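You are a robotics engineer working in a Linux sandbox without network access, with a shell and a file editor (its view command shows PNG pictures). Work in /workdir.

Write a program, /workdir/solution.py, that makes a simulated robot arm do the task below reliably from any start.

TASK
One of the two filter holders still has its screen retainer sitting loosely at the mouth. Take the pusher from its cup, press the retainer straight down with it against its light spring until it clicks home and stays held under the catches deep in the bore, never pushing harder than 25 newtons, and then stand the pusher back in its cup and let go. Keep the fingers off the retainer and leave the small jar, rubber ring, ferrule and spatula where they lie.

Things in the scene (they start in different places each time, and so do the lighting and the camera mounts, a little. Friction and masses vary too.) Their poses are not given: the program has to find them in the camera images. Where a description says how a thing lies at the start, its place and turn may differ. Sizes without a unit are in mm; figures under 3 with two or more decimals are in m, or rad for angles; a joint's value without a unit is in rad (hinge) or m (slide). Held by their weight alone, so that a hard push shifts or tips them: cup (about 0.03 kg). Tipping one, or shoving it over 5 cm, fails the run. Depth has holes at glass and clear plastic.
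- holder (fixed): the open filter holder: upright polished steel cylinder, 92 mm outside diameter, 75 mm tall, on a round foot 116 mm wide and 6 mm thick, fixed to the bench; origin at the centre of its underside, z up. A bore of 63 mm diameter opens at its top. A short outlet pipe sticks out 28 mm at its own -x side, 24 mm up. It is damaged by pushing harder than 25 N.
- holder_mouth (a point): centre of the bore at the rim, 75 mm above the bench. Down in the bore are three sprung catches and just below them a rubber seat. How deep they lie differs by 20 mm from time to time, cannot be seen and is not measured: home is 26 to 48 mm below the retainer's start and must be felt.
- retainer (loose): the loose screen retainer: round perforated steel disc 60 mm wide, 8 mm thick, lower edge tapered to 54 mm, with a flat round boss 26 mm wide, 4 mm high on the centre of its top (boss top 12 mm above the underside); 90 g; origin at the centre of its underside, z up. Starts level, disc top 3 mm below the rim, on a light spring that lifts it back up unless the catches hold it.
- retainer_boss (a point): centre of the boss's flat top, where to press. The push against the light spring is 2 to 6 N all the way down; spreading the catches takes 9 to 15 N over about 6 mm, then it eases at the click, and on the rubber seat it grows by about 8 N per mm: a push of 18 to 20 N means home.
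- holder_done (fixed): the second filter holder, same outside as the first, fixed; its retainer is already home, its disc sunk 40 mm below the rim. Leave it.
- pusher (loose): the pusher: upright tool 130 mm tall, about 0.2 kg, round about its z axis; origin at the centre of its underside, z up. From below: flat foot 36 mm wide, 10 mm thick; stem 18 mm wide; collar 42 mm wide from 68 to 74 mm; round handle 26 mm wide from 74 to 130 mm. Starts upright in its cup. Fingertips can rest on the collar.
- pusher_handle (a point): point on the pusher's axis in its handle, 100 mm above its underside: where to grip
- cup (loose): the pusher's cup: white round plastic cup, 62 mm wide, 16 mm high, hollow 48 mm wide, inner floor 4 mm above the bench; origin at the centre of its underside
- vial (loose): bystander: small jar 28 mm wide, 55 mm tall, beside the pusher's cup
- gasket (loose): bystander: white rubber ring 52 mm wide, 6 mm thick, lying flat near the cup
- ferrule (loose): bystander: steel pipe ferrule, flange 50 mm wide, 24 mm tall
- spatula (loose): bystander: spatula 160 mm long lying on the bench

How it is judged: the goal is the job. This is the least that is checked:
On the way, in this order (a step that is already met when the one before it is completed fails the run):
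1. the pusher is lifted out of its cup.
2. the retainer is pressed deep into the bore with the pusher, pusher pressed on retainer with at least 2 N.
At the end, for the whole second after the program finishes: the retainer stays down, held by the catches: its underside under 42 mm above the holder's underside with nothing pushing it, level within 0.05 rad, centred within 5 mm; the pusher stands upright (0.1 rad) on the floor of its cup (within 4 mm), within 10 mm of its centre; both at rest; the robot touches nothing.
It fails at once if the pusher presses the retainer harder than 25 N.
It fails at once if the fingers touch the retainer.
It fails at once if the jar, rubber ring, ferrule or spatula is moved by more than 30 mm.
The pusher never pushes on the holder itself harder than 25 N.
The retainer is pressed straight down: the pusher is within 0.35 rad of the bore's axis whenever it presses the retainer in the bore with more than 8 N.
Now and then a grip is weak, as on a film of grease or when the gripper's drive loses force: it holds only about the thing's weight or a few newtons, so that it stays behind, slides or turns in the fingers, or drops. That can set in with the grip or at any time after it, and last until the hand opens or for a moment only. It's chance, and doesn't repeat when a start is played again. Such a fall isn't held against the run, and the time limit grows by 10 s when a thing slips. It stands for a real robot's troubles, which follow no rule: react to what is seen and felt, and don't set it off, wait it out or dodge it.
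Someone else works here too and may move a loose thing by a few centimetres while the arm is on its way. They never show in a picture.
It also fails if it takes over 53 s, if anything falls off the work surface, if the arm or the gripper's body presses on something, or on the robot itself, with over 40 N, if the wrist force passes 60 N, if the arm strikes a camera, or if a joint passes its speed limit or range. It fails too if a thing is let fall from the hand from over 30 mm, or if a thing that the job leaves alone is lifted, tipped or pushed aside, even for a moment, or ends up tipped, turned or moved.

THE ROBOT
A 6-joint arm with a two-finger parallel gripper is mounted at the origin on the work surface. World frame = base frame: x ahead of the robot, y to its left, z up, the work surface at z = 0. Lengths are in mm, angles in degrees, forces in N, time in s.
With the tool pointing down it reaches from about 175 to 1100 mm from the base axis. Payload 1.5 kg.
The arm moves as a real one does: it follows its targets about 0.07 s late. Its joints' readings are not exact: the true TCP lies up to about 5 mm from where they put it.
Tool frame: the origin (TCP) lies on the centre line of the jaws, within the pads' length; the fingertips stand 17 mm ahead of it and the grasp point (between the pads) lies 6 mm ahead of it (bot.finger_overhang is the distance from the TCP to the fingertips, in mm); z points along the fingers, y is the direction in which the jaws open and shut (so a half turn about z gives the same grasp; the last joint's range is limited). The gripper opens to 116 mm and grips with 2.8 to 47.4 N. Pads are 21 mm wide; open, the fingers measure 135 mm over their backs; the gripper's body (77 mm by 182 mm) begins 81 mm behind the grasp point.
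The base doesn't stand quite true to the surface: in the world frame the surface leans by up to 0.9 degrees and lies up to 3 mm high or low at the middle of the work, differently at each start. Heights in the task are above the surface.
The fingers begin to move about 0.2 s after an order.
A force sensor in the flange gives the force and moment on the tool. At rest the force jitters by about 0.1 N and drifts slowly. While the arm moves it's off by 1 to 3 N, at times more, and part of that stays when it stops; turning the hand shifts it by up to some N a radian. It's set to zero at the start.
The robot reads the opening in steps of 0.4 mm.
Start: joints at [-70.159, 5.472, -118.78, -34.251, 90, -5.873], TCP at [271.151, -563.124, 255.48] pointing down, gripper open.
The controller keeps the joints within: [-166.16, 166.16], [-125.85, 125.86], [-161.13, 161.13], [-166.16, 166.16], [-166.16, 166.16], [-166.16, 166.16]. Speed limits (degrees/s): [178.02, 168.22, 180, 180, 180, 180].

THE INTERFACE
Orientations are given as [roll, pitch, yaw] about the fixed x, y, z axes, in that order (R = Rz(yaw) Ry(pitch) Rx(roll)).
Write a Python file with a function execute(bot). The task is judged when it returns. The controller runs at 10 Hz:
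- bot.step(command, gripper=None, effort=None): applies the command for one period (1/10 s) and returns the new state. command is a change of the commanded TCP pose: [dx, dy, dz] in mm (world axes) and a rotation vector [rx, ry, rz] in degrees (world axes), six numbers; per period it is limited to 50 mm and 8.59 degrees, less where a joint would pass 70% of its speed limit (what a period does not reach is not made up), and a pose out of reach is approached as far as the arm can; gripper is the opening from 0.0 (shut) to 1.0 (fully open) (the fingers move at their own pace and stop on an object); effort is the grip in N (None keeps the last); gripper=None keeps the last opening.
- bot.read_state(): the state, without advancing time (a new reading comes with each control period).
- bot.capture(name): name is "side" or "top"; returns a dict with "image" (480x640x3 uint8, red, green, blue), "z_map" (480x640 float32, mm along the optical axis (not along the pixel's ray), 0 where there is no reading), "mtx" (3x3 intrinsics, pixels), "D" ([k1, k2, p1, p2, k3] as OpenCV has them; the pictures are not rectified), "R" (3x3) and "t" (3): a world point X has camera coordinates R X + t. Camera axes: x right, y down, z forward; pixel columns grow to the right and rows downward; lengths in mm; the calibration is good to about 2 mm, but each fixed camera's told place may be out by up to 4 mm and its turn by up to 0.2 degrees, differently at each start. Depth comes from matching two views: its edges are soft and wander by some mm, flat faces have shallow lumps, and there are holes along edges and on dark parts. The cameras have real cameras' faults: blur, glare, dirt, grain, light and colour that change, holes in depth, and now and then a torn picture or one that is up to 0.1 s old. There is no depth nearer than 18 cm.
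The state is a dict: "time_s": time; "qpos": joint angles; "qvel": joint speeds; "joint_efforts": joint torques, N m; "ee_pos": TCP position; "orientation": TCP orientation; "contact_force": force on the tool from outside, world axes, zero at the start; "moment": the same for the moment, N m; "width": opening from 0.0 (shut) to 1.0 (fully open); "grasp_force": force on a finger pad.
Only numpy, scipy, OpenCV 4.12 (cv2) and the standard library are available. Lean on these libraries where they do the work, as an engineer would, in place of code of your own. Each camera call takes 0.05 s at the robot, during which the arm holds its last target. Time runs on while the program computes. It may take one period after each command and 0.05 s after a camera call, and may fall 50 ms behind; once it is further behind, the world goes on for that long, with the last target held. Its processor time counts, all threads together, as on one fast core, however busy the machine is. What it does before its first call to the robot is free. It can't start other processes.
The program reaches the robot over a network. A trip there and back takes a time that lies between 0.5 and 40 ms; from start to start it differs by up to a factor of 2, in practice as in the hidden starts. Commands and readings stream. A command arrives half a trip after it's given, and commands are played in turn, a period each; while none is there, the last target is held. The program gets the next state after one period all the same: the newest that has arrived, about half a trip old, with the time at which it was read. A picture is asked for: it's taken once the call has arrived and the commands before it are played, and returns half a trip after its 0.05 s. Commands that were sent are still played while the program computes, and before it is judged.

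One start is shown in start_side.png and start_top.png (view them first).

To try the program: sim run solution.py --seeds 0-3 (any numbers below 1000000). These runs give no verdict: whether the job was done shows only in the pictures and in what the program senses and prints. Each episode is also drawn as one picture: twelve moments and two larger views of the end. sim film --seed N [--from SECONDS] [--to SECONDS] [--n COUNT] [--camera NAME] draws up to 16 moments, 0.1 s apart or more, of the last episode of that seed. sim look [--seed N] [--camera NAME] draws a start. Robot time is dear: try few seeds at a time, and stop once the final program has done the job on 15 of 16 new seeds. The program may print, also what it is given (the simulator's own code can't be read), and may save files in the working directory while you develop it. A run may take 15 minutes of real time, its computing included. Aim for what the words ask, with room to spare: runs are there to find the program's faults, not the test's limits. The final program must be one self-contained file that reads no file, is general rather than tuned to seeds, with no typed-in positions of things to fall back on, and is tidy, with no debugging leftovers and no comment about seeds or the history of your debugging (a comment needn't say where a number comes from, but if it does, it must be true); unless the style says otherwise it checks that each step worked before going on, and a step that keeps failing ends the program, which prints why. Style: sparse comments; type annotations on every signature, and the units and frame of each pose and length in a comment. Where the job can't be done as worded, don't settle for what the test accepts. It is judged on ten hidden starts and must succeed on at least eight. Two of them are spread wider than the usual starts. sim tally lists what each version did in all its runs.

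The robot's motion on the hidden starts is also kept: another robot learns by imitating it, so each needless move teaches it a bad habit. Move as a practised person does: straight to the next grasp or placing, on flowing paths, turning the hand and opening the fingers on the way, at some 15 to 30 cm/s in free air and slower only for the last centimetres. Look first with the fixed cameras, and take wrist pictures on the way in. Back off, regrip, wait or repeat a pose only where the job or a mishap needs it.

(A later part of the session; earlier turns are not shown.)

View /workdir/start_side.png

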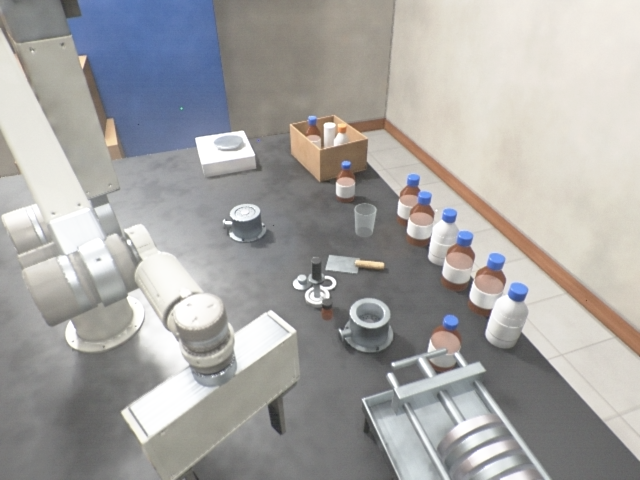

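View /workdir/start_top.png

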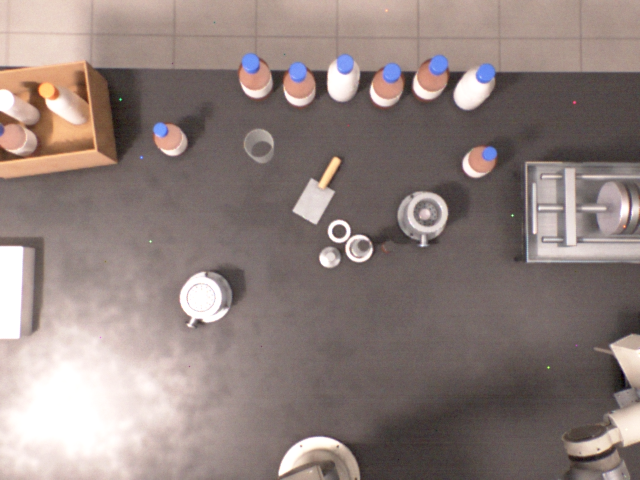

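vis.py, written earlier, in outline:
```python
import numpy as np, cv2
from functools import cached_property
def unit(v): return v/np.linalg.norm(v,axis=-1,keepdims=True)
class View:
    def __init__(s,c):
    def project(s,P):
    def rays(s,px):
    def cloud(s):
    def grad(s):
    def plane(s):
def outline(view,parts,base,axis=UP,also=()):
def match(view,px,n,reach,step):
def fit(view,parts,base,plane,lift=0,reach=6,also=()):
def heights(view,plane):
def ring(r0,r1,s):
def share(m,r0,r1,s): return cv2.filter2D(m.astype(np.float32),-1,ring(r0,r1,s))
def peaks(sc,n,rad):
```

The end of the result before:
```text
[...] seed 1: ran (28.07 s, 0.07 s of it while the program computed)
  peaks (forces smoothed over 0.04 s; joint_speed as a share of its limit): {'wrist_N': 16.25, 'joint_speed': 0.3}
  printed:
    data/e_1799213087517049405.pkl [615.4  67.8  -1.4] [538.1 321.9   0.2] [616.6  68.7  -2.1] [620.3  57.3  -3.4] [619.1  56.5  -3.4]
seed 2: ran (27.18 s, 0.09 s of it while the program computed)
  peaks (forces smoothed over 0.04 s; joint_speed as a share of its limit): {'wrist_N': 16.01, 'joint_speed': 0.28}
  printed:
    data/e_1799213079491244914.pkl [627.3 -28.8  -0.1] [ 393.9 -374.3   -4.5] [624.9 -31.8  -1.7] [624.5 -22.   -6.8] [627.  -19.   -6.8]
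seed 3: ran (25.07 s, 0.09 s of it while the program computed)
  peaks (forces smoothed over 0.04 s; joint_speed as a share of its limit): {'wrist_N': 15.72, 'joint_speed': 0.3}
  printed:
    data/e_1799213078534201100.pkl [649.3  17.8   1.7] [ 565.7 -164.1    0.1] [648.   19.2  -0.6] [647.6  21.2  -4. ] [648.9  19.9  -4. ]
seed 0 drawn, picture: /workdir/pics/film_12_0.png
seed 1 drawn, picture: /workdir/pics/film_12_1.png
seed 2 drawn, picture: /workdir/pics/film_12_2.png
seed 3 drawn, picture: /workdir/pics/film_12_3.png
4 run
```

```bash
cd /workdir; cat > t2.py <<'E'
from vis import *
import pickle,glob
np.set_printoptions(precision=1,suppress=True,linewidth=200)
rows=[]
for k,f in enumerate(sorted(glob.glob('data/e_*'))):
    L=pickle.load(open(f,'rb'));row=[]
    for tag,n,c,st in L['cap']:
        if (tag,n) in (('hover','top'),('hover','side'),('low','top'),('low','side'),('lift','side'),('over','side')):
            v=View(c);p=v.project(st['ee_pos']+[0,0,30 if n=='side' else 100])[0].round().astype(int)
            row.append(cv2.resize(cv2.getRectSubPix(v.img[...,::-1].copy(),(130,160),tuple(map(float,p))),None,fx=2.5,fy=2.5,interpolation=cv2.INTER_CUBIC))
    rows.append(np.hstack(row))
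    if k==0:
      for tag,p,st in L['st']: print(tag,round(st['time_s'],2),p,st['ee_pos']-p,st['contact_force'],st['moment']*1000,round(st['width']*116,1),round(st['grasp_force'],1))
cv2.imwrite('pics/e.png',np.vstack(rows))
E
python3 t2.py; python3 -c "import matplotlib"
```

View /workdir/pics/e.png

View /workdir/pics/film_12_0.png

```text
go 0.3 [ 271.8 -561.5  254.6] [-0.8 -1.2  0.1] [-0.1 -0.1 -0. ] [-5.1 -0.9 10.4] 116.2 0.0
go 0.4 [ 274.  -558.   254.2] [-2.6 -4.5  0.5] [-0.4 -0.5  0.2] [-37.9  19.4   4.5] 116.2 0.0
go 0.5 [ 277.6 -552.4  253.6] [-3.7 -6.6  1. ] [-0.3 -0.7  0. ] [-43.8  20.7  -3.2] 109.0 0.0
go 0.6 [ 282.5 -544.8  252.7] [-4.3 -6.9  0.9] [-0.5 -0.8 -0.1] [-41.5  13.4  -9.2] 96.6 0.0
go 0.7 [ 288.6 -535.3  251.7] [-4.6 -7.3  1.2] [-0.7 -0.4 -0.2] [-19.5  21.4  -5.1] 83.5 0.0
go 0.8 [ 295.8 -524.1  250.5] [-5.  -8.1  1.5] [-0.4 -0.2 -0.3] [-17.3   5.9  -1.7] 72.2 0.0
go 0.9 [ 304.  -511.3  249.1] [-5.6 -9.2  1.7] [-0.1 -0.6 -0.3] [-14.6   0.7  -2. ] 69.9 0.0
go 1.0 [ 313.2 -497.   247.6] [ -6.2 -10.2   1.8] [ 0.1 -0.4 -0.6] [-25.7  10.9  -9.9] 69.5 0.0
go 1.1 [ 323.2 -481.4  245.9] [ -6.8 -11.1   1.9] [ 0.4 -0.4 -0.4] [-20.6  -9.7  -4.2] 69.5 0.0
go 1.2 [ 333.9 -464.7  244.1] [ -7.3 -11.9   2.1] [ 1.2  0.  -0.5] [-26.1  -9.3  -7.3] 69.5 0.0
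go 1.3 [ 345.4 -446.9  242.1] [ -7.8 -12.6   2.1] [-0.1 -0.6 -0.2] [-17.9  -7.   -6.6] 69.5 0.0
go 1.4 [ 357.4 -428.2  240.1] [ -8.2 -13.2   2.2] [ 0.8  0.5 -0.4] [-12.4 -17.6   0.8] 69.5 0.0
go 1.5 [ 369.8 -408.7  238. ] [ -8.6 -13.7   2.3] [ 1.1  0.3 -0.2] [-15.1 -26.    4.8] 69.5 0.0
go 1.6 [ 382.7 -388.6  235.8] [ -8.9 -14.1   2.4] [ 1.3  0.1 -0.3] [-26.  -42.2 -10.1] 69.5 0.0
go 1.7 [ 395.9 -368.1  233.6] [ -9.1 -14.3   2.4] [ 1.2 -1.  -0.2] [-42.  -32.9 -10. ] 69.5 0.0
go 1.8 [ 409.4 -347.2  231.3] [ -9.3 -14.5   2.4] [ 1.2 -0.9 -0.4] [-49.3 -47.7 -12.3] 69.5 0.0
go 1.9 [ 422.9 -326.1  229. ] [ -9.4 -14.6   2.5] [ 2.1 -1.4 -0.1] [-56.8 -54.1 -14.6] 69.5 0.0
go 2.0 [ 436.5 -304.9  226.7] [ -9.5 -14.6   2.5] [ 1.7 -1.2 -0.2] [-30.5 -53.  -11.6] 69.5 0.0
go 2.1 [ 450.1 -283.8  224.4] [ -9.5 -14.6   3.1] [ 1.9 -1.4  0.1] [-47.3 -58.1 -11. ] 69.5 0.0
go 2.2 [ 463.5 -262.8  222.2] [ -9.2 -14.5   5. ] [ 1.2 -1.2 -0. ] [-21.3 -51.5 -11.1] 69.5 0.0
go 2.3 [ 476.7 -242.3  219.9] [ -9.  -14.2   6. ] [ 2.4 -0.7  0.5] [-42.9 -77.3  -7.3] 69.5 0.0
go 2.4 [ 489.6 -222.2  217.8] [-10.  -13.    4.7] [ 2.8 -1.5 -0.6] [-49.4 -90.2 -11.4] 69.5 0.0
go 2.5 [ 502.1 -202.8  215.6] [-12.  -11.3   1.9] [ 2.4 -1.7 -0.6] [-43.  -79.7 -10.2] 69.5 0.0
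go 2.6 [ 514.1 -184.1  213.6] [-13.1 -10.1   0.4] [ 2.5 -2.4 -0.6] [-64.  -93.2  -8. ] 69.5 0.0
go 2.7 [ 525.5 -166.3  211.7] [-12.6  -9.7   0.5] [ 3.1 -1.5 -1. ] [-69.8 -95.5  -3.1] 69.5 0.0
go 2.8 [ 536.3 -149.5  209.9] [-12.   -9.2   0.7] [ 3.8 -2.4 -0.9] [ -79.9 -111.4  -11. ] 69.5 0.0
go 2.9 [ 546.3 -133.9  208.2] [-11.6  -8.5   0.6] [ 3.8 -2.7  0. ] [ -77.6 -116.4   -1.9] 69.5 0.0
go 3.0 [ 555.4 -119.7  206.6] [-11.1  -7.7   0.6] [ 3.2 -3.4 -0.1] [ -75.3 -119.7   -3.5] 69.5 0.0
go 3.1 [ 563.6 -106.8  205.2] [-10.5  -6.7   0.5] [ 4.  -1.9  0.1] [ -74.8 -113.7   -4.1] 69.5 0.0
go 3.2 [570.9 -95.6 204. ] [-9.8 -5.7  0.4] [ 3.2 -2.8 -0.3] [ -81.3 -111.1    0.7] 69.5 0.0
go 3.3 [576.9 -86.1 203. ] [-9.  -4.5  0.3] [ 3.5 -2.8 -0.8] [ -76.4 -112.6   -0.8] 69.5 0.0
go 3.4 [581.8 -78.5 202.2] [-8.2 -3.3  0.2] [ 3.  -2.7  0. ] [ -68.6 -108.    -6.1] 69.5 0.0
go 3.5 [585.4 -72.9 201.6] [-6.2 -2.4  0.4] [ 3.8 -2.2 -0.5] [ -71.6 -113.2   -2.7] 69.5 0.0
go 3.6 [587.7 -69.4 201.2] [-3.4 -1.6  0.8] [ 3.4 -2.9 -0.9] [ -89.9 -123.2    0.4] 69.5 0.0
go 3.7 [588.4 -68.2 201.1] [-1.3 -0.6  0.8] [ 3.7 -2.6 -0.3] [ -73.6 -122.2   -5. ] 69.5 0.0
 3.8 [588.4 -68.2 201.1] [-0.4 -0.1  0.6] [ 3.7 -3.  -0.4] [-102.  -120.    -2.6] 69.5 0.0
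 3.9 [588.4 -68.2 201.1] [-0.3 -0.2  0.6] [ 3.6 -3.2 -0.4] [-100.9 -117.5    1. ] 69.5 0.0
 4.0 [588.4 -68.2 201.1] [-0.2 -0.2  0.7] [ 3.2 -2.7 -0.3] [ -90.4 -113.6   -6.1] 69.5 0.0
down 4.22 [588.4 -68.2 199.2] [ 0.4 -0.3  2.6] [ 4.  -2.6  0.2] [ -81.5 -118.1    7.9] 69.5 0.0
down 4.32 [588.4 -68.2 193.9] [ 1.6 -0.6  6.2] [ 3.5 -2.4 -0.2] [-89.6 -97.2   6.1] 69.5 0.0
down 4.42 [588.4 -68.2 186.1] [ 3.9 -1.2 10.2] [ 3.6 -2.2  0.5] [ -80.3 -124.3   -1.7] 69.5 0.0
down 4.52 [588.4 -68.2 176.2] [ 4.6 -1.3 11.8] [ 4.  -2.7  0.4] [ -96.9 -136.7    4.2] 69.5 0.0
down 4.62 [588.4 -68.2 164.9] [ 2.6 -0.8 10.4] [ 3.5 -3.   0.1] [ -90.  -105.9    4.1] 69.5 0.0
down 4.72 [588.4 -68.2 153.1] [ 0.9 -0.5  9.1] [ 3.7 -2.9  0.2] [ -96.5 -127.1    4.9] 69.5 0.0
down 4.82 [588.4 -68.2 141.2] [ 0.4 -0.4  8.5] [ 4.1 -2.9 -0.2] [-101.9 -127.1   -3.7] 69.5 0.0
down 4.92 [588.4 -68.2 129.9] [ 0.2 -0.3  7.8] [ 4.4 -2.5  0.3] [ -83.7 -127.6   12.6] 69.5 0.0
down 5.02 [588.4 -68.2 120.1] [ 0.1 -0.3  6.8] [ 4.  -2.9 -0.1] [ -82.3 -122.1    1.2] 69.5 0.0
down 5.12 [588.4 -68.2 112.2] [-0.1 -0.2  5.3] [ 3.4 -2.8 -0.2] [ -95.4 -121.1    2.4] 69.5 0.0
down 5.22 [588.4 -68.2 106.9] [-0.1 -0.2  3.4] [ 4.2 -3.1  0.3] [ -93.1 -130.9   -0.5] 69.5 0.0
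down 5.32 [588.4 -68.2 105.1] [-0.2 -0.2  1.1] [ 4.1 -2.6 -0.9] [ -82.  -121.2    6.3] 69.5 0.0
 5.42 [588.4 -68.2 105.1] [-0.  -0.3  0.2] [ 3.8 -2.5 -0.1] [ -87.4 -125.1    5.6] 69.5 0.0
 5.52 [588.4 -68.2 105.1] [ 0.  -0.3  0.3] [ 3.7 -2.9  0.1] [ -95.5 -126.8    5.4] 69.5 0.0
 5.62 [588.4 -68.2 105.1] [ 0.  -0.3  0.3] [ 3.8 -2.7  0.2] [-101.3 -126.1   -4.3] 69.5 0.0
close 5.83 [588.4 -68.2 105.1] [ 0.  -0.3  0.3] [ 3.9 -2.8 -0.1] [ -95.7 -123.8    2.4] 69.5 0.0
close 5.93 [588.4 -68.2 105.1] [ 0.  -0.3  0.3] [ 3.9 -2.6 -0.1] [ -98.8 -124.6    5.2] 69.5 0.0
close 6.03 [588.4 -68.2 105.1] [ 0.  -0.3  0.3] [ 3.9 -2.8 -0. ] [ -90.9 -131.9   -1. ] 62.4 0.0
close 6.13 [588.4 -68.2 105.1] [ 0.  -0.3  0.3] [ 3.8 -2.8  0. ] [ -89.5 -124.6    0.9] 50.0 0.0
close 6.23 [588.4 -68.2 105.1] [ 0.  -0.3  0.3] [ 3.8 -2.8  0.1] [ -94.3 -117.9   -0.9] 37.2 0.0
close 6.33 [588.4 -68.2 105.1] [ 0.  -0.3  0.3] [ 4.5 -3.2 -1.3] [-142.5 -196.4    2.2] 25.2 40.0
close 6.43 [588.4 -68.2 105.1] [-0.  -0.3  0.3] [ 4.  -2.7 -1.6] [ -82.9 -150.     6.1] 25.2 39.9
close 6.53 [588.4 -68.2 105.1] [-0.  -0.3  0.2] [ 4.  -2.7 -1.6] [ -93.7 -129.    -2.3] 25.2 39.9
close 6.63 [588.4 -68.2 105.1] [-0.  -0.3  0.2] [ 3.9 -2.5 -1.6] [ -85.1 -130.1    5.6] 25.2 39.9
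close 6.73 [588.4 -68.2 105.1] [-0.  -0.3  0.2] [ 4.1 -2.6 -1.5] [ -90.4 -131.6    7.6] 25.2 39.9
close 6.83 [588.4 -68.2 105.1] [-0.  -0.3  0.2] [ 3.7 -2.4 -1.6] [ -78.  -136.9    9.8] 25.2 39.9
close 6.93 [588.4 -68.2 105.1] [-0.  -0.3  0.2] [ 4.  -2.5 -1.6] [ -82.3 -129.1    4.4] 25.2 39.9
lift 7.09 [588.4 -68.2 107.7] [ 0.2 -0.4 -1.8] [ 3.5 -2.2 -2. ] [ -78.6 -120.1    2.3] 25.2 39.9
lift 7.19 [588.4 -68.2 115. ] [-0.1 -0.3 -5.6] [ 4.2 -2.3 -2.5] [ -74.3 -140.3    6.7] 25.2 39.9
lift 7.29 [588.4 -68.2 125.8] [-2.   0.1 -9.1] [ 3.4 -3.  -3.1] [ -97.8 -116.4    1. ] 25.2 39.9
lift 7.39 [588.4 -68.2 138.9] [ -3.9   0.5 -11.4] [ 3.5 -2.4 -2.1] [-84.2 -99.7  -3.2] 25.2 39.9
lift 7.49 [588.4 -68.2 153.1] [ -3.8   0.5 -11.7] [ 3.6 -2.  -1.7] [ -69.  -124.4    1.7] 25.2 39.9
lift 7.59 [588.4 -68.2 167.3] [ -3.3   0.4 -11. ] [ 3.9 -2.5 -2.6] [ -83.4 -131.5    5. ] 25.2 39.9
lift 7.69 [588.4 -68.2 180.3] [-3.   0.3 -9.8] [ 3.8 -2.3 -2. ] [ -87.  -134.1    7.7] 25.2 39.9
lift 7.79 [588.4 -68.2 191.1] [-2.8  0.3 -7.8] [ 3.9 -2.3 -2.1] [ -81.1 -116.1   -0.6] 25.2 39.9
lift 7.89 [588.4 -68.2 198.4] [-1.8  0.1 -4.6] [ 4.2 -2.3 -1.8] [ -77.3 -125.     0.9] 25.2 39.9
lift 7.99 [588.4 -68.2 201.1] [-0.4 -0.2 -0.4] [ 3.6 -3.  -1.8] [ -91.9 -138.9    3.3] 25.2 39.9
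 8.09 [588.4 -68.2 201.1] [ 0.  -0.4  1.3] [ 4.3 -2.2 -2.1] [ -77.6 -146.     8.7] 25.2 39.9
 8.19 [588.4 -68.2 201.1] [-0.1 -0.3  1.3] [ 4.2 -2.4 -2. ] [ -85.  -127.2    2.4] 25.2 39.9
 8.29 [588.4 -68.2 201.1] [-0.1 -0.3  1.3] [ 4.  -2.4 -2.3] [ -83.  -131.5   -0.5] 25.2 39.9
carry 8.45 [587.2 -69.8 201. ] [1.2 1.2 1.3] [ 4.  -2.3 -1.9] [ -83.7 -128.9    8.4] 25.2 39.9
carry 8.55 [583.6 -74.2 201. ] [4.6 4.  1.5] [ 3.8 -1.7 -2.8] [ -11.9 -117.     7.3] 25.2 39.9
carry 8.65 [578.1 -81.  201. ] [8.1 5.  3.1] [ 4.6 -3.  -1.9] [ -56.5 -198.     1.6] 25.2 39.9
carry 8.75 [571.  -89.8 200.9] [7.6 5.8 2.4] [ 5.  -1.9 -2. ] [ -44.8 -158.8   14.7] 25.2 39.9
carry 8.85 [ 562.6 -100.   200.8] [6.1 6.7 0.9] [ 3.7 -2.  -2.5] [ -65.8 -135.    10.2] 25.2 39.9
carry 8.95 [ 553.4 -111.4  200.7] [5.8 7.3 0.5] [ 2.9 -3.  -2.3] [ -72.8 -116.8    9.1] 25.2 39.9
carry 9.05 [ 543.6 -123.4  200.6] [6.3 7.4 0.8] [ 3.5 -2.8 -2.1] [ -75.8 -123.8    9.8] 25.2 39.9
carry 9.15 [ 533.7 -135.7  200.5] [6.5 7.4 0.9] [ 4.6 -2.1 -1.7] [ -71.6 -142.6    3. ] 25.2 39.9
carry 9.25 [ 523.9 -147.7  200.4] [6.3 7.2 0.9] [ 4.2 -2.5 -1.7] [ -77.1 -135.2    0.6] 25.2 39.9
carry 9.35 [ 514.7 -159.1  200.4] [5.9 6.7 0.9] [ 4.7 -2.5 -2.4] [ -83.4 -129.2    6. ] 25.2 39.9
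carry 9.45 [ 506.3 -169.4  200.3] [5.3 6.  0.9] [ 4.3 -2.5 -1.6] [ -94.2 -128.1   -1.8] 25.2 39.9
carry 9.55 [ 499.2 -178.1  200.2] [4.5 4.9 0.9] [ 3.8 -2.4 -2.2] [ -90.1 -109.1    3. ] 25.2 39.9
carry 9.65 [ 493.7 -184.9  200.2] [3.5 3.6 0.8] [ 4.1 -3.4 -1.7] [-114.7 -105.1   -7.9] 25.2 39.9
carry 9.75 [ 490.1 -189.3  200.1] [2.2 2.  0.8] [ 3.8 -3.1 -2.1] [-108.8 -110.     1.1] 25.2 39.9
carry 9.85 [ 488.8 -190.9  200.1] [0.6 0.1 0.8] [ 4.2 -2.5 -1.5] [-104.2 -120.     4.2] 25.2 39.9
carry 9.95 [ 488.8 -190.9  198.6] [ 0.1 -0.8  2.2] [ 3.9 -2.7 -1.5] [-108.2 -118.     4.4] 25.2 39.9
carry 10.05 [ 488.8 -190.9  195.2] [ 0.7 -1.1  6. ] [ 3.7 -2.1 -1.5] [ -77.  -129.8    8.8] 25.2 39.9
carry 10.15 [ 488.8 -190.9  191. ] [ 1.  -1.2  7.2] [ 4.3 -2.2 -1.4] [ -86.3 -147.     6.1] 25.2 39.9
carry 10.25 [ 488.8 -190.9  187.6] [ 0.3 -0.9  4.9] [ 3.4 -2.6 -1.6] [ -95.4 -124.6    4. ] 25.2 39.9
carry 10.35 [ 488.8 -190.9  186.1] [-0.3 -0.5  1.7] [ 3.7 -3.1 -2.1] [-101.6 -109.8   -1.9] 25.2 39.9
tare 10.45 [ 488.8 -190.9  186.1] [-0.3 -0.5  0.2] [ 4.  -2.3 -2.1] [ -72.5 -137.4    7.5] 25.2 39.9
tare 10.55 [ 488.8 -190.9  186.1] [-0.3 -0.5  0.2] [ 4.  -2.3 -1.7] [ -87.8 -130.8    5.7] 25.2 39.9
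tare 10.65 [ 488.8 -190.9  186.1] [-0.3 -0.5  0.2] [ 4.  -2.3 -1.6] [ -87.1 -128.6   -3.3] 25.2 39.9
tare 10.75 [ 488.8 -190.9  186.1] [-0.3 -0.5  0.2] [ 3.7 -2.2 -1.7] [ -81.2 -125.    -2.3] 25.2 39.9
press 10.97 [ 488.8 -190.9  184.6] [-0.1 -0.6  1.8] [ 4.  -2.2 -1.8] [ -73.9 -117.8    4.1] 25.2 39.9
press 11.07 [ 488.8 -190.9  183.1] [ 0.7 -1.1  3.2] [ 3.9 -2.5 -1.9] [ -84.4 -115.    -0.6] 25.2 39.9
press 11.17 [ 488.8 -190.9  181.6] [ 0.9 -1.2  3.2] [ 3.3 -2.7 -2. ] [ -98.2 -120.5    0.2] 25.2 39.9
press 11.27 [ 488.8 -190.9  180.1] [ 0.4 -0.9  2.4] [ 3.3 -2.6 -1.7] [ -97.7 -102.5    1. ] 25.2 39.9
press 11.37 [ 488.8 -190.9  178.6] [ 0.1 -0.7  1.9] [ 3.4 -2.7 -1.7] [ -87.  -118.4    6.1] 25.2 39.9
press 11.47 [ 488.8 -190.9  177.1] [ 0.1 -0.7  1.8] [ 3.7 -2.7 -2.2] [ -97.7 -120.6    5.6] 25.2 39.9
press 11.57 [ 488.8 -190.9  175.6] [ 0.1 -0.7  1.8] [ 3.9 -2.3 -1.8] [ -81.6 -122.7    2.4] 25.2 39.9
press 11.67 [ 488.8 -190.9  174.1] [ 0.1 -0.7  1.8] [ 3.5 -2.7 -0.3] [-59.9 -84.4   0.4] 25.2 39.9
press 11.77 [ 488.8 -190.9  172.6] [ 0.3 -0.8  2.1] [ 3.7 -2.8 -0.3] [-54.4 -61.3   4.2] 25.2 39.9
press 11.87 [ 488.8 -190.9  171.1] [ 0.3 -0.8  2.1] [ 3.5 -2.6 -0.4] [-50.3 -93.6   3.5] 25.2 39.9
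press 11.97 [ 488.8 -190.9  169.6] [ 0.3 -0.8  2. ] [ 4.2 -2.4 -0.4] [ -73.5 -163.     1.6] 25.2 39.9
press 12.07 [ 488.8 -190.9  168.1] [ 0.3 -0.8  2. ] [ 4.5 -2.9 -0.2] [ -84.4 -204.7   -4.7] 25.2 39.9
press 12.17 [ 488.8 -190.9  166.6] [ 0.3 -0.8  2. ] [ 4.2 -2.7 -0.3] [ -84.2 -226.5    5. ] 25.2 39.9
press 12.27 [ 488.8 -190.9  165.1] [ 0.3 -0.8  2. ] [ 3.7 -2.5  0.1] [ -78.4 -248.6   -2.6] 25.2 39.9
press 12.37 [ 488.8 -190.9  163.6] [ 0.2 -0.8  2. ] [ 4.3 -2.4  0.6] [ -98.8 -268.6   11.4] 25.2 39.9
press 12.47 [ 488.8 -190.9  162.9] [ 0.1 -0.7  1.2] [ 4.3 -2.4  0.3] [-156.8 -270.     5.7] 25.2 39.9
press 12.57 [ 488.8 -190.9  162.2] [ 0.1 -0.7  1.2] [ 4.5 -2.4  0.2] [-137.3 -235.7    6.7] 25.2 39.9
press 12.67 [ 488.8 -190.9  161.5] [ 0.1 -0.7  1.3] [ 4.1 -2.7  0.3] [-108.2 -206.4    3.9] 25.2 39.9
press 12.77 [ 488.8 -190.9  160.8] [ 0.1 -0.7  1.3] [ 4.3 -2.4  0.5] [ -88.4 -202.    11.9] 25.2 39.9
press 12.87 [ 488.8 -190.9  160.1] [ 0.1 -0.7  1.3] [ 4.2 -2.9  0.6] [-131.8 -199.4    6. ] 25.2 39.9
press 12.97 [ 488.8 -190.9  159.4] [ 0.2 -0.4  1.3] [ 4.  -3.5  0.9] [-252.1 -119.2   -1.2] 25.2 39.9
press 13.07 [ 488.8 -190.9  158.7] [ 0.2 -0.3  1.3] [ 4.4 -3.1  0.8] [-245.1 -126.8   -2.9] 25.2 39.9
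press 13.17 [ 488.8 -190.9  158. ] [ 0.2 -0.3  1.3] [ 3.7 -3.   0.9] [-237.5 -105.     1.4] 25.2 39.9
press 13.27 [ 488.8 -190.9  157.3] [ 0.2 -0.3  1.3] [ 3.5 -3.3  0.4] [-241.9 -101.    -4.1] 25.2 39.9
press 13.37 [ 488.8 -190.9  156.6] [ 0.2 -0.3  1.3] [ 3.3 -3.2  0.9] [-227.1  -83.9   -0.8] 25.2 39.9
press 13.47 [ 488.8 -190.9  155.9] [ 0.3 -0.3  1.4] [ 2.5 -2.1  2.8] [-3.7 80.2 -2.5] 25.2 39.9
press 13.57 [ 488.8 -190.9  155.3] [ 0.6 -0.5  1.7] [ 1.9 -1.8  5.3] [ 80.8 260.1  -3.7] 25.2 39.9
press 13.67 [ 488.8 -190.9  154.8] [ 0.8 -0.6  1.9] [ 2.3 -2.   5.8] [ 94.1 300.7  -4.9] 25.2 39.9
press 13.77 [ 488.8 -190.9  154.3] [ 1.  -0.7  2. ] [ 2.3 -1.9  6.4] [120.9 331.3  -3.2] 25.2 39.9
press 13.87 [ 488.8 -190.9  153.8] [ 1.2 -0.8  2.2] [ 1.9 -1.7  7.1] [151.4 359.6  -5.4] 25.2 39.9
press 13.97 [ 488.8 -190.9  153.4] [ 1.4 -0.9  2.4] [ 1.5 -1.6  7.5] [172.3 389.   -2.9] 25.2 39.9
press 14.07 [ 488.8 -190.9  152.9] [ 1.5 -1.   2.5] [ 1.7 -1.3  7.7] [181.6 408.6   8. ] 25.2 39.9
press 14.17 [ 488.8 -190.9  152.5] [ 1.5 -0.9  2.5] [ 2.3 -1.5  8.3] [ 98.8 234.9   7.1] 25.2 39.9
press 14.27 [ 488.8 -190.9  152.1] [ 1.5 -0.9  2.5] [ 2.2 -2.1  8. ] [ 72.6 182.1   8.5] 25.2 39.9
press 14.37 [ 488.8 -190.9  151.7] [ 1.5 -0.9  2.5] [ 2.8 -2.   7.2] [37.1 92.8  6.7] 25.2 39.9
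press 14.47 [ 488.8 -190.9  151.3] [ 1.4 -0.9  2.4] [ 3.7 -2.7  6. ] [-58.2 -80.5   6.4] 25.2 39.9
press 14.57 [ 488.8 -190.9  150.8] [ 1.3 -0.8  2.3] [ 3.9 -3.1  5.3] [-153.6 -215.2    0.8] 25.2 39.9
press 14.67 [ 488.8 -190.9  150.3] [ 1.2 -0.8  2.1] [ 3.9 -2.7  6.4] [-102.9 -129.6    2. ] 25.2 39.9
press 14.77 [ 488.8 -190.9  149.8] [ 1.2 -0.8  2.2] [ 3.8 -2.4  6.3] [-67.  -72.7   7.6] 25.2 39.9
press 14.87 [ 488.8 -190.9  149.3] [ 1.1 -0.7  2.1] [ 4.3 -3.   4.4] [-195.2 -318.2    4.4] 25.2 39.9
press 14.97 [ 488.8 -190.9  148.7] [ 0.8 -0.6  1.8] [ 4.8 -3.2  3.1] [-264.5 -438.9    3.2] 25.2 39.9
press 15.07 [ 488.8 -190.9  148.1] [-0.1 -0.1  0.9] [ 4.2 -3.   0.2] [-170.4 -242.8   -2.6] 25.2 39.9
press 15.17 [ 488.8 -190.9  147.4] [-1.2  0.5 -0.2] [ 3.3 -2.7 -1.8] [ -94.1 -106.7   -6. ] 25.2 39.9
press 15.27 [ 488.8 -190.9  146.7] [-0.9  0.4 -0. ] [ 4.  -2.9 -1.5] [-102.6 -138.1    3.4] 25.2 39.9
press 15.37 [ 488.8 -190.9  146. ] [-0.6  0.2  0.4] [ 3.5 -2.7 -0.4] [-63.2 -48.2  -5.9] 25.2 39.9
press 15.47 [ 488.8 -190.9  145.3] [-0.1 -0.1  1. ] [ 2.9 -2.4  1.9] [10.6 76.3 -3.4] 25.2 39.9
press 15.57 [ 488.8 -190.9  144.7] [ 0.3 -0.3  1.4] [ 2.7 -2.3  4.6] [ 69.8 207.3   2.9] 25.2 39.9
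press 15.67 [ 488.8 -190.9  144.1] [ 0.5 -0.4  1.7] [ 2.5 -1.8  6.6] [151.4 343.1   1.8] 25.2 39.9
press 15.77 [ 488.8 -190.9  143.7] [ 0.8 -0.6  1.9] [ 2.2 -1.5  8.6] [201.4 437.4   3.5] 25.2 39.9
press 15.87 [ 488.8 -190.9  143.3] [ 1.  -0.7  2.1] [ 1.5 -1.1  9.8] [234.4 516.9   3. ] 25.2 39.9
press 15.97 [ 488.8 -190.9  142.9] [ 1.2 -0.8  2.3] [ 1.4 -0.8 10.8] [284.1 595.8   4.8] 25.2 39.9
press 16.07 [ 488.8 -190.9  142.6] [ 1.4 -0.9  2.5] [ 1.2 -1.  11.7] [313.5 662.   -4.6] 25.2 39.9
press 16.17 [ 488.8 -190.9  142.4] [ 1.5 -1.   2.7] [ 0.9 -0.8 12.7] [343.9 722.2  -1.1] 25.2 39.9
press 16.27 [ 488.8 -190.9  142.2] [ 1.7 -1.   2.8] [ 0.7 -1.  13.7] [363.5 773.9   4.3] 25.2 39.9
press 16.37 [ 488.8 -190.9  142. ] [ 1.8 -1.1  2.9] [ 0.4 -0.9 14.4] [384.6 822.5  -1.7] 25.2 39.9
press 16.47 [ 488.8 -190.9  141.8] [ 1.8 -1.1  3. ] [ 0.2 -0.8 14.7] [396.2 852.3  -7.2] 25.2 39.9
press 16.57 [ 488.8 -190.9  141.7] [ 1.9 -1.2  3. ] [ 0.5 -0.4 15.1] [420.5 881.1  -3.7] 25.2 39.9
press 16.67 [ 488.8 -190.9  141.6] [ 2.  -1.2  3.1] [ 0.2 -0.4 15.5] [433.8 913.   -6.5] 25.2 39.9
hold 16.77 [ 488.8 -190.9  141.6] [ 2.  -1.2  3.1] [ 0.  -0.6 15.7] [454.2 950.6   0.3] 25.2 39.9
hold 16.87 [ 488.8 -190.9  141.6] [ 2.  -1.2  3.1] [ 0.1 -0.3 15.6] [448.9 942.8   0.5] 25.2 39.9
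hold 16.97 [ 488.8 -190.9  141.6] [ 2.  -1.2  3.1] [ 0.  -0.5 15.6] [453.7 945.5  -1.4] 25.2 39.9
hold 17.07 [ 488.8 -190.9  141.6] [ 2.  -1.2  3.1] [ 0.1 -0.5 15.6] [456.9 944.8  -3.4] 25.2 40.0
up 17.23 [ 488.8 -190.9  143.2] [ 2.  -1.2  1.4] [ 0.2 -0.6 15.7] [446.1 940.9  -8.5] 25.2 39.9
up 17.32 [ 488.8 -190.9  147.6] [ 1.9 -1.2 -2.7] [ 1.8 -1.5 12.4] [195.6 451.4  -2.7] 25.2 39.9
up 17.43 [ 488.8 -190.9  154.2] [-0.4  0.1 -7.6] [ 3.5 -2.6 -2.9] [ -75.8 -102.5    3.6] 25.2 39.9
up 17.52 [ 488.8 -190.9  162.2] [ -3.5   1.8 -11.4] [ 3.4 -1.9 -3.7] [-71.1 -89.4  -7. ] 25.2 39.9
up 17.62 [ 488.8 -190.9  170.8] [ -3.6   1.8 -10.6] [ 3.6 -2.  -3.3] [-73.1 -78.1   2. ] 25.2 39.9
up 17.73 [ 488.8 -190.9  179.5] [-1.5  0.7 -7.4] [ 3.3 -2.5 -2.6] [ -80.2 -136.7    6.1] 25.2 39.9
up 17.82 [ 488.8 -190.9  187.5] [-0.1 -0.1 -4.8] [ 4.2 -2.6 -1.9] [ -86.7 -126.4   -3.2] 25.2 39.9
up 17.93 [ 488.8 -190.9  194. ] [ 0.3 -0.3 -3.2] [ 4.  -2.5 -1.8] [ -96.  -133.7    7.8] 25.2 39.9
up 18.02 [ 488.8 -190.9  198.5] [ 0.3 -0.3 -1.6] [ 4.2 -2.7 -2. ] [ -88.4 -139.1    4.1] 25.2 39.9
up 18.12 [ 488.8 -190.9  200.1] [ 0.4 -0.4  0.4] [ 3.9 -2.4 -2.1] [ -78.3 -128.5    2.7] 25.2 39.9
back 18.28 [ 490.1 -189.3  200.1] [-0.9 -1.9  1.2] [ 4.  -3.2 -2.8] [-131.5 -103.    -4.3] 25.2 39.9
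back 18.38 [ 493.7 -184.9  200.2] [-3.1 -4.5  1.8] [ 4.  -2.8 -1.9] [-132.5  -79.     6.2] 25.2 39.9
back 18.48 [ 499.2 -178.1  200.2] [-4.  -6.4  3.2] [ 3.5 -3.5 -2.3] [-116.8  -96.    -1.6] 25.2 39.9
back 18.58 [ 506.3 -169.4  200.3] [-4.6 -7.3  2.9] [ 3.4 -3.  -1.8] [-116.8 -104.5    1.4] 25.2 39.9
back 18.68 [ 514.7 -159.1  200.4] [-5.3 -7.7  1.9] [ 2.9 -2.8 -1.9] [-102.6  -85.    -1.8] 25.2 39.9
back 18.78 [ 523.9 -147.7  200.4] [-5.9 -8.   1.2] [ 3.6 -2.7 -1.2] [ -99.  -117.5    7.1] 25.2 39.9
back 18.88 [ 533.7 -135.7  200.5] [-6.3 -8.1  0.8] [ 4.2 -2.6 -1.9] [-101.1 -121.3   -8.7] 25.2 39.9
back 18.98 [ 543.6 -123.4  200.6] [-6.3 -8.2  0.7] [ 3.6 -3.1 -2.5] [ -94.2 -108.7   -4.6] 25.2 39.9
back 19.08 [ 553.4 -111.4  200.7] [-6.1 -8.   0.7] [ 3.3 -2.8 -2.4] [ -87.1 -124.3   -1.9] 25.2 39.9
back 19.18 [ 562.6 -100.   200.8] [-5.7 -7.6  0.7] [ 2.8 -3.2 -1.7] [ -87.8 -110.5    0.1] 25.2 39.9
back 19.28 [571.  -89.8 200.9] [-5.1 -6.9  0.7] [ 3.  -2.8 -2.4] [ -84.9 -118.3    7.1] 25.2 39.9
back 19.38 [578.1 -81.  201. ] [-4.3 -5.9  0.7] [ 3.7 -2.6 -2.2] [ -72.8 -128.3   -0.8] 25.2 39.9
back 19.48 [583.6 -74.2 201. ] [-3.2 -4.6  0.7] [ 3.5 -2.7 -2.1] [ -76.4 -131.1   -4. ] 25.2 39.9
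back 19.58 [587.2 -69.8 201. ] [-1.9 -3.   0.8] [ 4.4 -2.3 -2.1] [ -57.9 -151.4    7.7] 25.2 39.9
back 19.68 [588.4 -68.2 201.1] [-0.3 -1.1  0.8] [ 3.6 -2.5 -1.8] [ -70.8 -146.1   -3.4] 25.2 39.9
back 19.9 [588.4 -68.2 198.5] [ 0.3 -0.2  3.1] [ 3.4 -3.  -1.5] [ -97.5 -127.2    0.3] 25.2 39.9
back 20.0 [588.4 -68.2 191.7] [ 0.8 -0.3  7.4] [ 3.6 -2.3 -1.7] [-67.1 -75.5   3.5] 25.2 39.9
back 20.1 [588.4 -68.2 181.6] [ 4.  -1.1 12.3] [ 4.3 -3.5 -0.7] [-108.1 -172.1   -9.6] 25.2 39.9
back 20.2 [588.4 -68.2 169.4] [ 3.3 -0.9 12.3] [ 4.  -2.8 -1.1] [ -86.9 -138.     1.4] 25.2 39.9
back 20.3 [588.4 -68.2 156.1] [ 1.2 -0.4 10.5] [ 3.8 -2.2 -1.3] [ -73.2 -102.7    7. ] 25.2 39.9
back 20.4 [588.4 -68.2 142.7] [ 0.6 -0.3  9.7] [ 3.8 -2.6 -1.3] [ -90.8 -126.2    8.4] 25.2 39.9
back 20.5 [588.4 -68.2 130.5] [ 0.6 -0.3  8.7] [ 3.5 -2.8 -1.9] [ -89.6 -128.6   -0.3] 25.2 39.9
back 20.6 [588.4 -68.2 120.4] [ 0.5 -0.3  6.8] [ 4.4 -2.8 -1.8] [ -91.  -132.6    0.6] 25.2 39.9
back 20.7 [588.4 -68.2 113.6] [ 0.1 -0.2  4.2] [ 4.2 -2.4 -2.4] [ -82.7 -133.4    8.9] 25.2 39.9
back 20.8 [588.4 -68.2 111.1] [-0.2 -0.1  1.1] [ 3.6 -2.8 -2.2] [ -93.4 -108.3   10.6] 25.2 39.9
place 20.9 [588.4 -68.2 110.4] [-0.  -0.1  0.5] [ 3.7 -2.8 -2.1] [ -92.7 -113.5    0.7] 25.2 39.9
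place 21.0 [588.4 -68.2 109.7] [ 0.5 -0.2  1.6] [ 3.6 -2.7 -1.6] [ -87.  -131.1    4. ] 25.2 39.9
place 21.1 [588.4 -68.2 109. ] [ 0.8 -0.3  2.4] [ 3.7 -2.5 -1.5] [ -87.8 -120.3    4.5] 25.2 39.9
place 21.2 [588.4 -68.2 108.3] [ 0.8 -0.3  2.3] [ 3.7 -2.5 -1.3] [ -86.  -119.1   -5.7] 25.2 39.9
place 21.3 [588.4 -68.2 107.6] [ 0.6 -0.3  1.8] [ 3.5 -2.  -1.8] [ -76.6 -118.3    1.8] 25.2 39.9
place 21.4 [588.4 -68.2 106.9] [-0.  -0.2  1.2] [ 4.1 -2.4 -1.5] [-100.3 -130.1    3.9] 25.2 39.9
place 21.5 [588.4 -68.2 106.2] [-0.  -0.2  1.1] [ 3.9 -2.2 -2. ] [ -79.5 -134.9    3.3] 25.2 39.9
place 21.6 [588.4 -68.2 105.5] [ 0.1 -0.2  1.2] [ 4.3 -2.6 -1.9] [ -85.4 -135.3    4.6] 25.2 39.9
place 21.7 [588.4 -68.2 104.8] [ 0.2 -0.3  1.3] [ 3.8 -2.6 -2.1] [ -78.8 -131.4    0.6] 25.2 39.9
place 21.8 [588.4 -68.2 104.1] [ 0.3 -0.3  1.3] [ 4.2 -2.2 -1.7] [ -76.1 -139.1    5.1] 25.2 39.9
place 21.9 [588.4 -68.2 103.4] [ 0.7 -0.4  1.8] [ 2.7 -2.3  3.9] [-20.3 170.4   0.7] 25.2 39.9
open 22.0 [588.4 -68.2 103.4] [ 1.1 -0.5  1.8] [ 1.6 -2.   7.3] [ 23.9 373.7  -5.1] 25.2 39.9
open 22.1 [588.4 -68.2 103.4] [ 1.1 -0.5  1.8] [ 1.6 -2.   7.1] [ 28.2 366.    4.5] 25.2 39.9
open 22.2 [588.4 -68.2 103.4] [ 0.8 -0.4  1.5] [ 3.7 -2.4 -0.4] [ -83.1 -107.4    8.5] 32.3 0.0
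open 22.3 [588.4 -68.2 103.4] [ 0.7 -0.4  1.2] [ 3.8 -2.3 -0. ] [ -83.6 -120.    -0.2] 44.7 0.0
open 22.4 [588.4 -68.2 103.4] [ 0.6 -0.4  1.1] [ 3.8 -2.3  0.1] [ -80.  -120.8    7.3] 57.9 0.0
open 22.5 [588.4 -68.2 103.4] [ 0.6 -0.4  1.1] [ 4.  -2.3  0. ] [ -82.8 -124.5    6.3] 67.7 0.0
open 22.6 [588.4 -68.2 103.4] [ 0.6 -0.4  1.1] [ 3.8 -2.2  0.1] [ -82.3 -123.6    9.7] 69.5 0.0
open 22.7 [588.4 -68.2 103.4] [ 0.6 -0.4  1.1] [ 3.8 -2.3 -0. ] [ -86.  -120.9   10.5] 69.5 0.0
away 22.8 [588.4 -68.2 106.1] [ 0.5 -0.3 -1.7] [ 4.1 -2.1  0.4] [ -75.8 -154.6   12.2] 69.5 0.0
away 22.9 [588.4 -68.2 113.5] [-1.7  0.1 -9.1] [ 4.1 -2.4 -0.9] [ -85.6 -127.4   11.5] 69.5 0.0
away 23.0 [588.4 -68.2 124.5] [ -3.2   0.5 -12.6] [ 3.4 -3.  -0.7] [-112.8 -140.2   -2.3] 69.5 0.0
away 23.1 [588.4 -68.2 137.7] [ -4.6   0.8 -13.6] [ 3.3 -1.9 -0.7] [ -84.6 -108.5   12.2] 69.5 0.0
away 23.2 [588.4 -68.2 152.2] [ -4.5   0.8 -13.4] [ 2.9 -2.2 -0.2] [ -73.3 -114.6    4.3] 69.5 0.0
away 23.3 [588.4 -68.2 166.7] [ -4.    0.7 -12.8] [ 4.2 -2.5  0.1] [ -85.5 -147.7    4. ] 69.5 0.0
away 23.4 [588.4 -68.2 180. ] [ -3.7   0.6 -11.6] [ 4.1 -2.6 -0.3] [ -93.4 -136.9    3. ] 69.5 0.0
away 23.5 [588.4 -68.2 190.9] [-3.4  0.6 -9.6] [ 3.6 -2.2 -0.9] [ -92.4 -119.5   -2. ] 69.5 0.0
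away 23.6 [588.4 -68.2 198.3] [-2.3  0.3 -6. ] [ 4.3 -2.7 -0.5] [ -94.1 -120.     2.6] 69.5 0.0
away 23.7 [588.4 -68.2 201.1] [-0.7 -0.1 -1.2] [ 3.4 -2.6  0.4] [ -88.5 -121.1   -0.9] 69.5 0.0
Traceback (most recent call last):
  File "<string>", line 1, in <module>
    import matplotlib
ModuleNotFoundError: No module named 'matplotlib'
```

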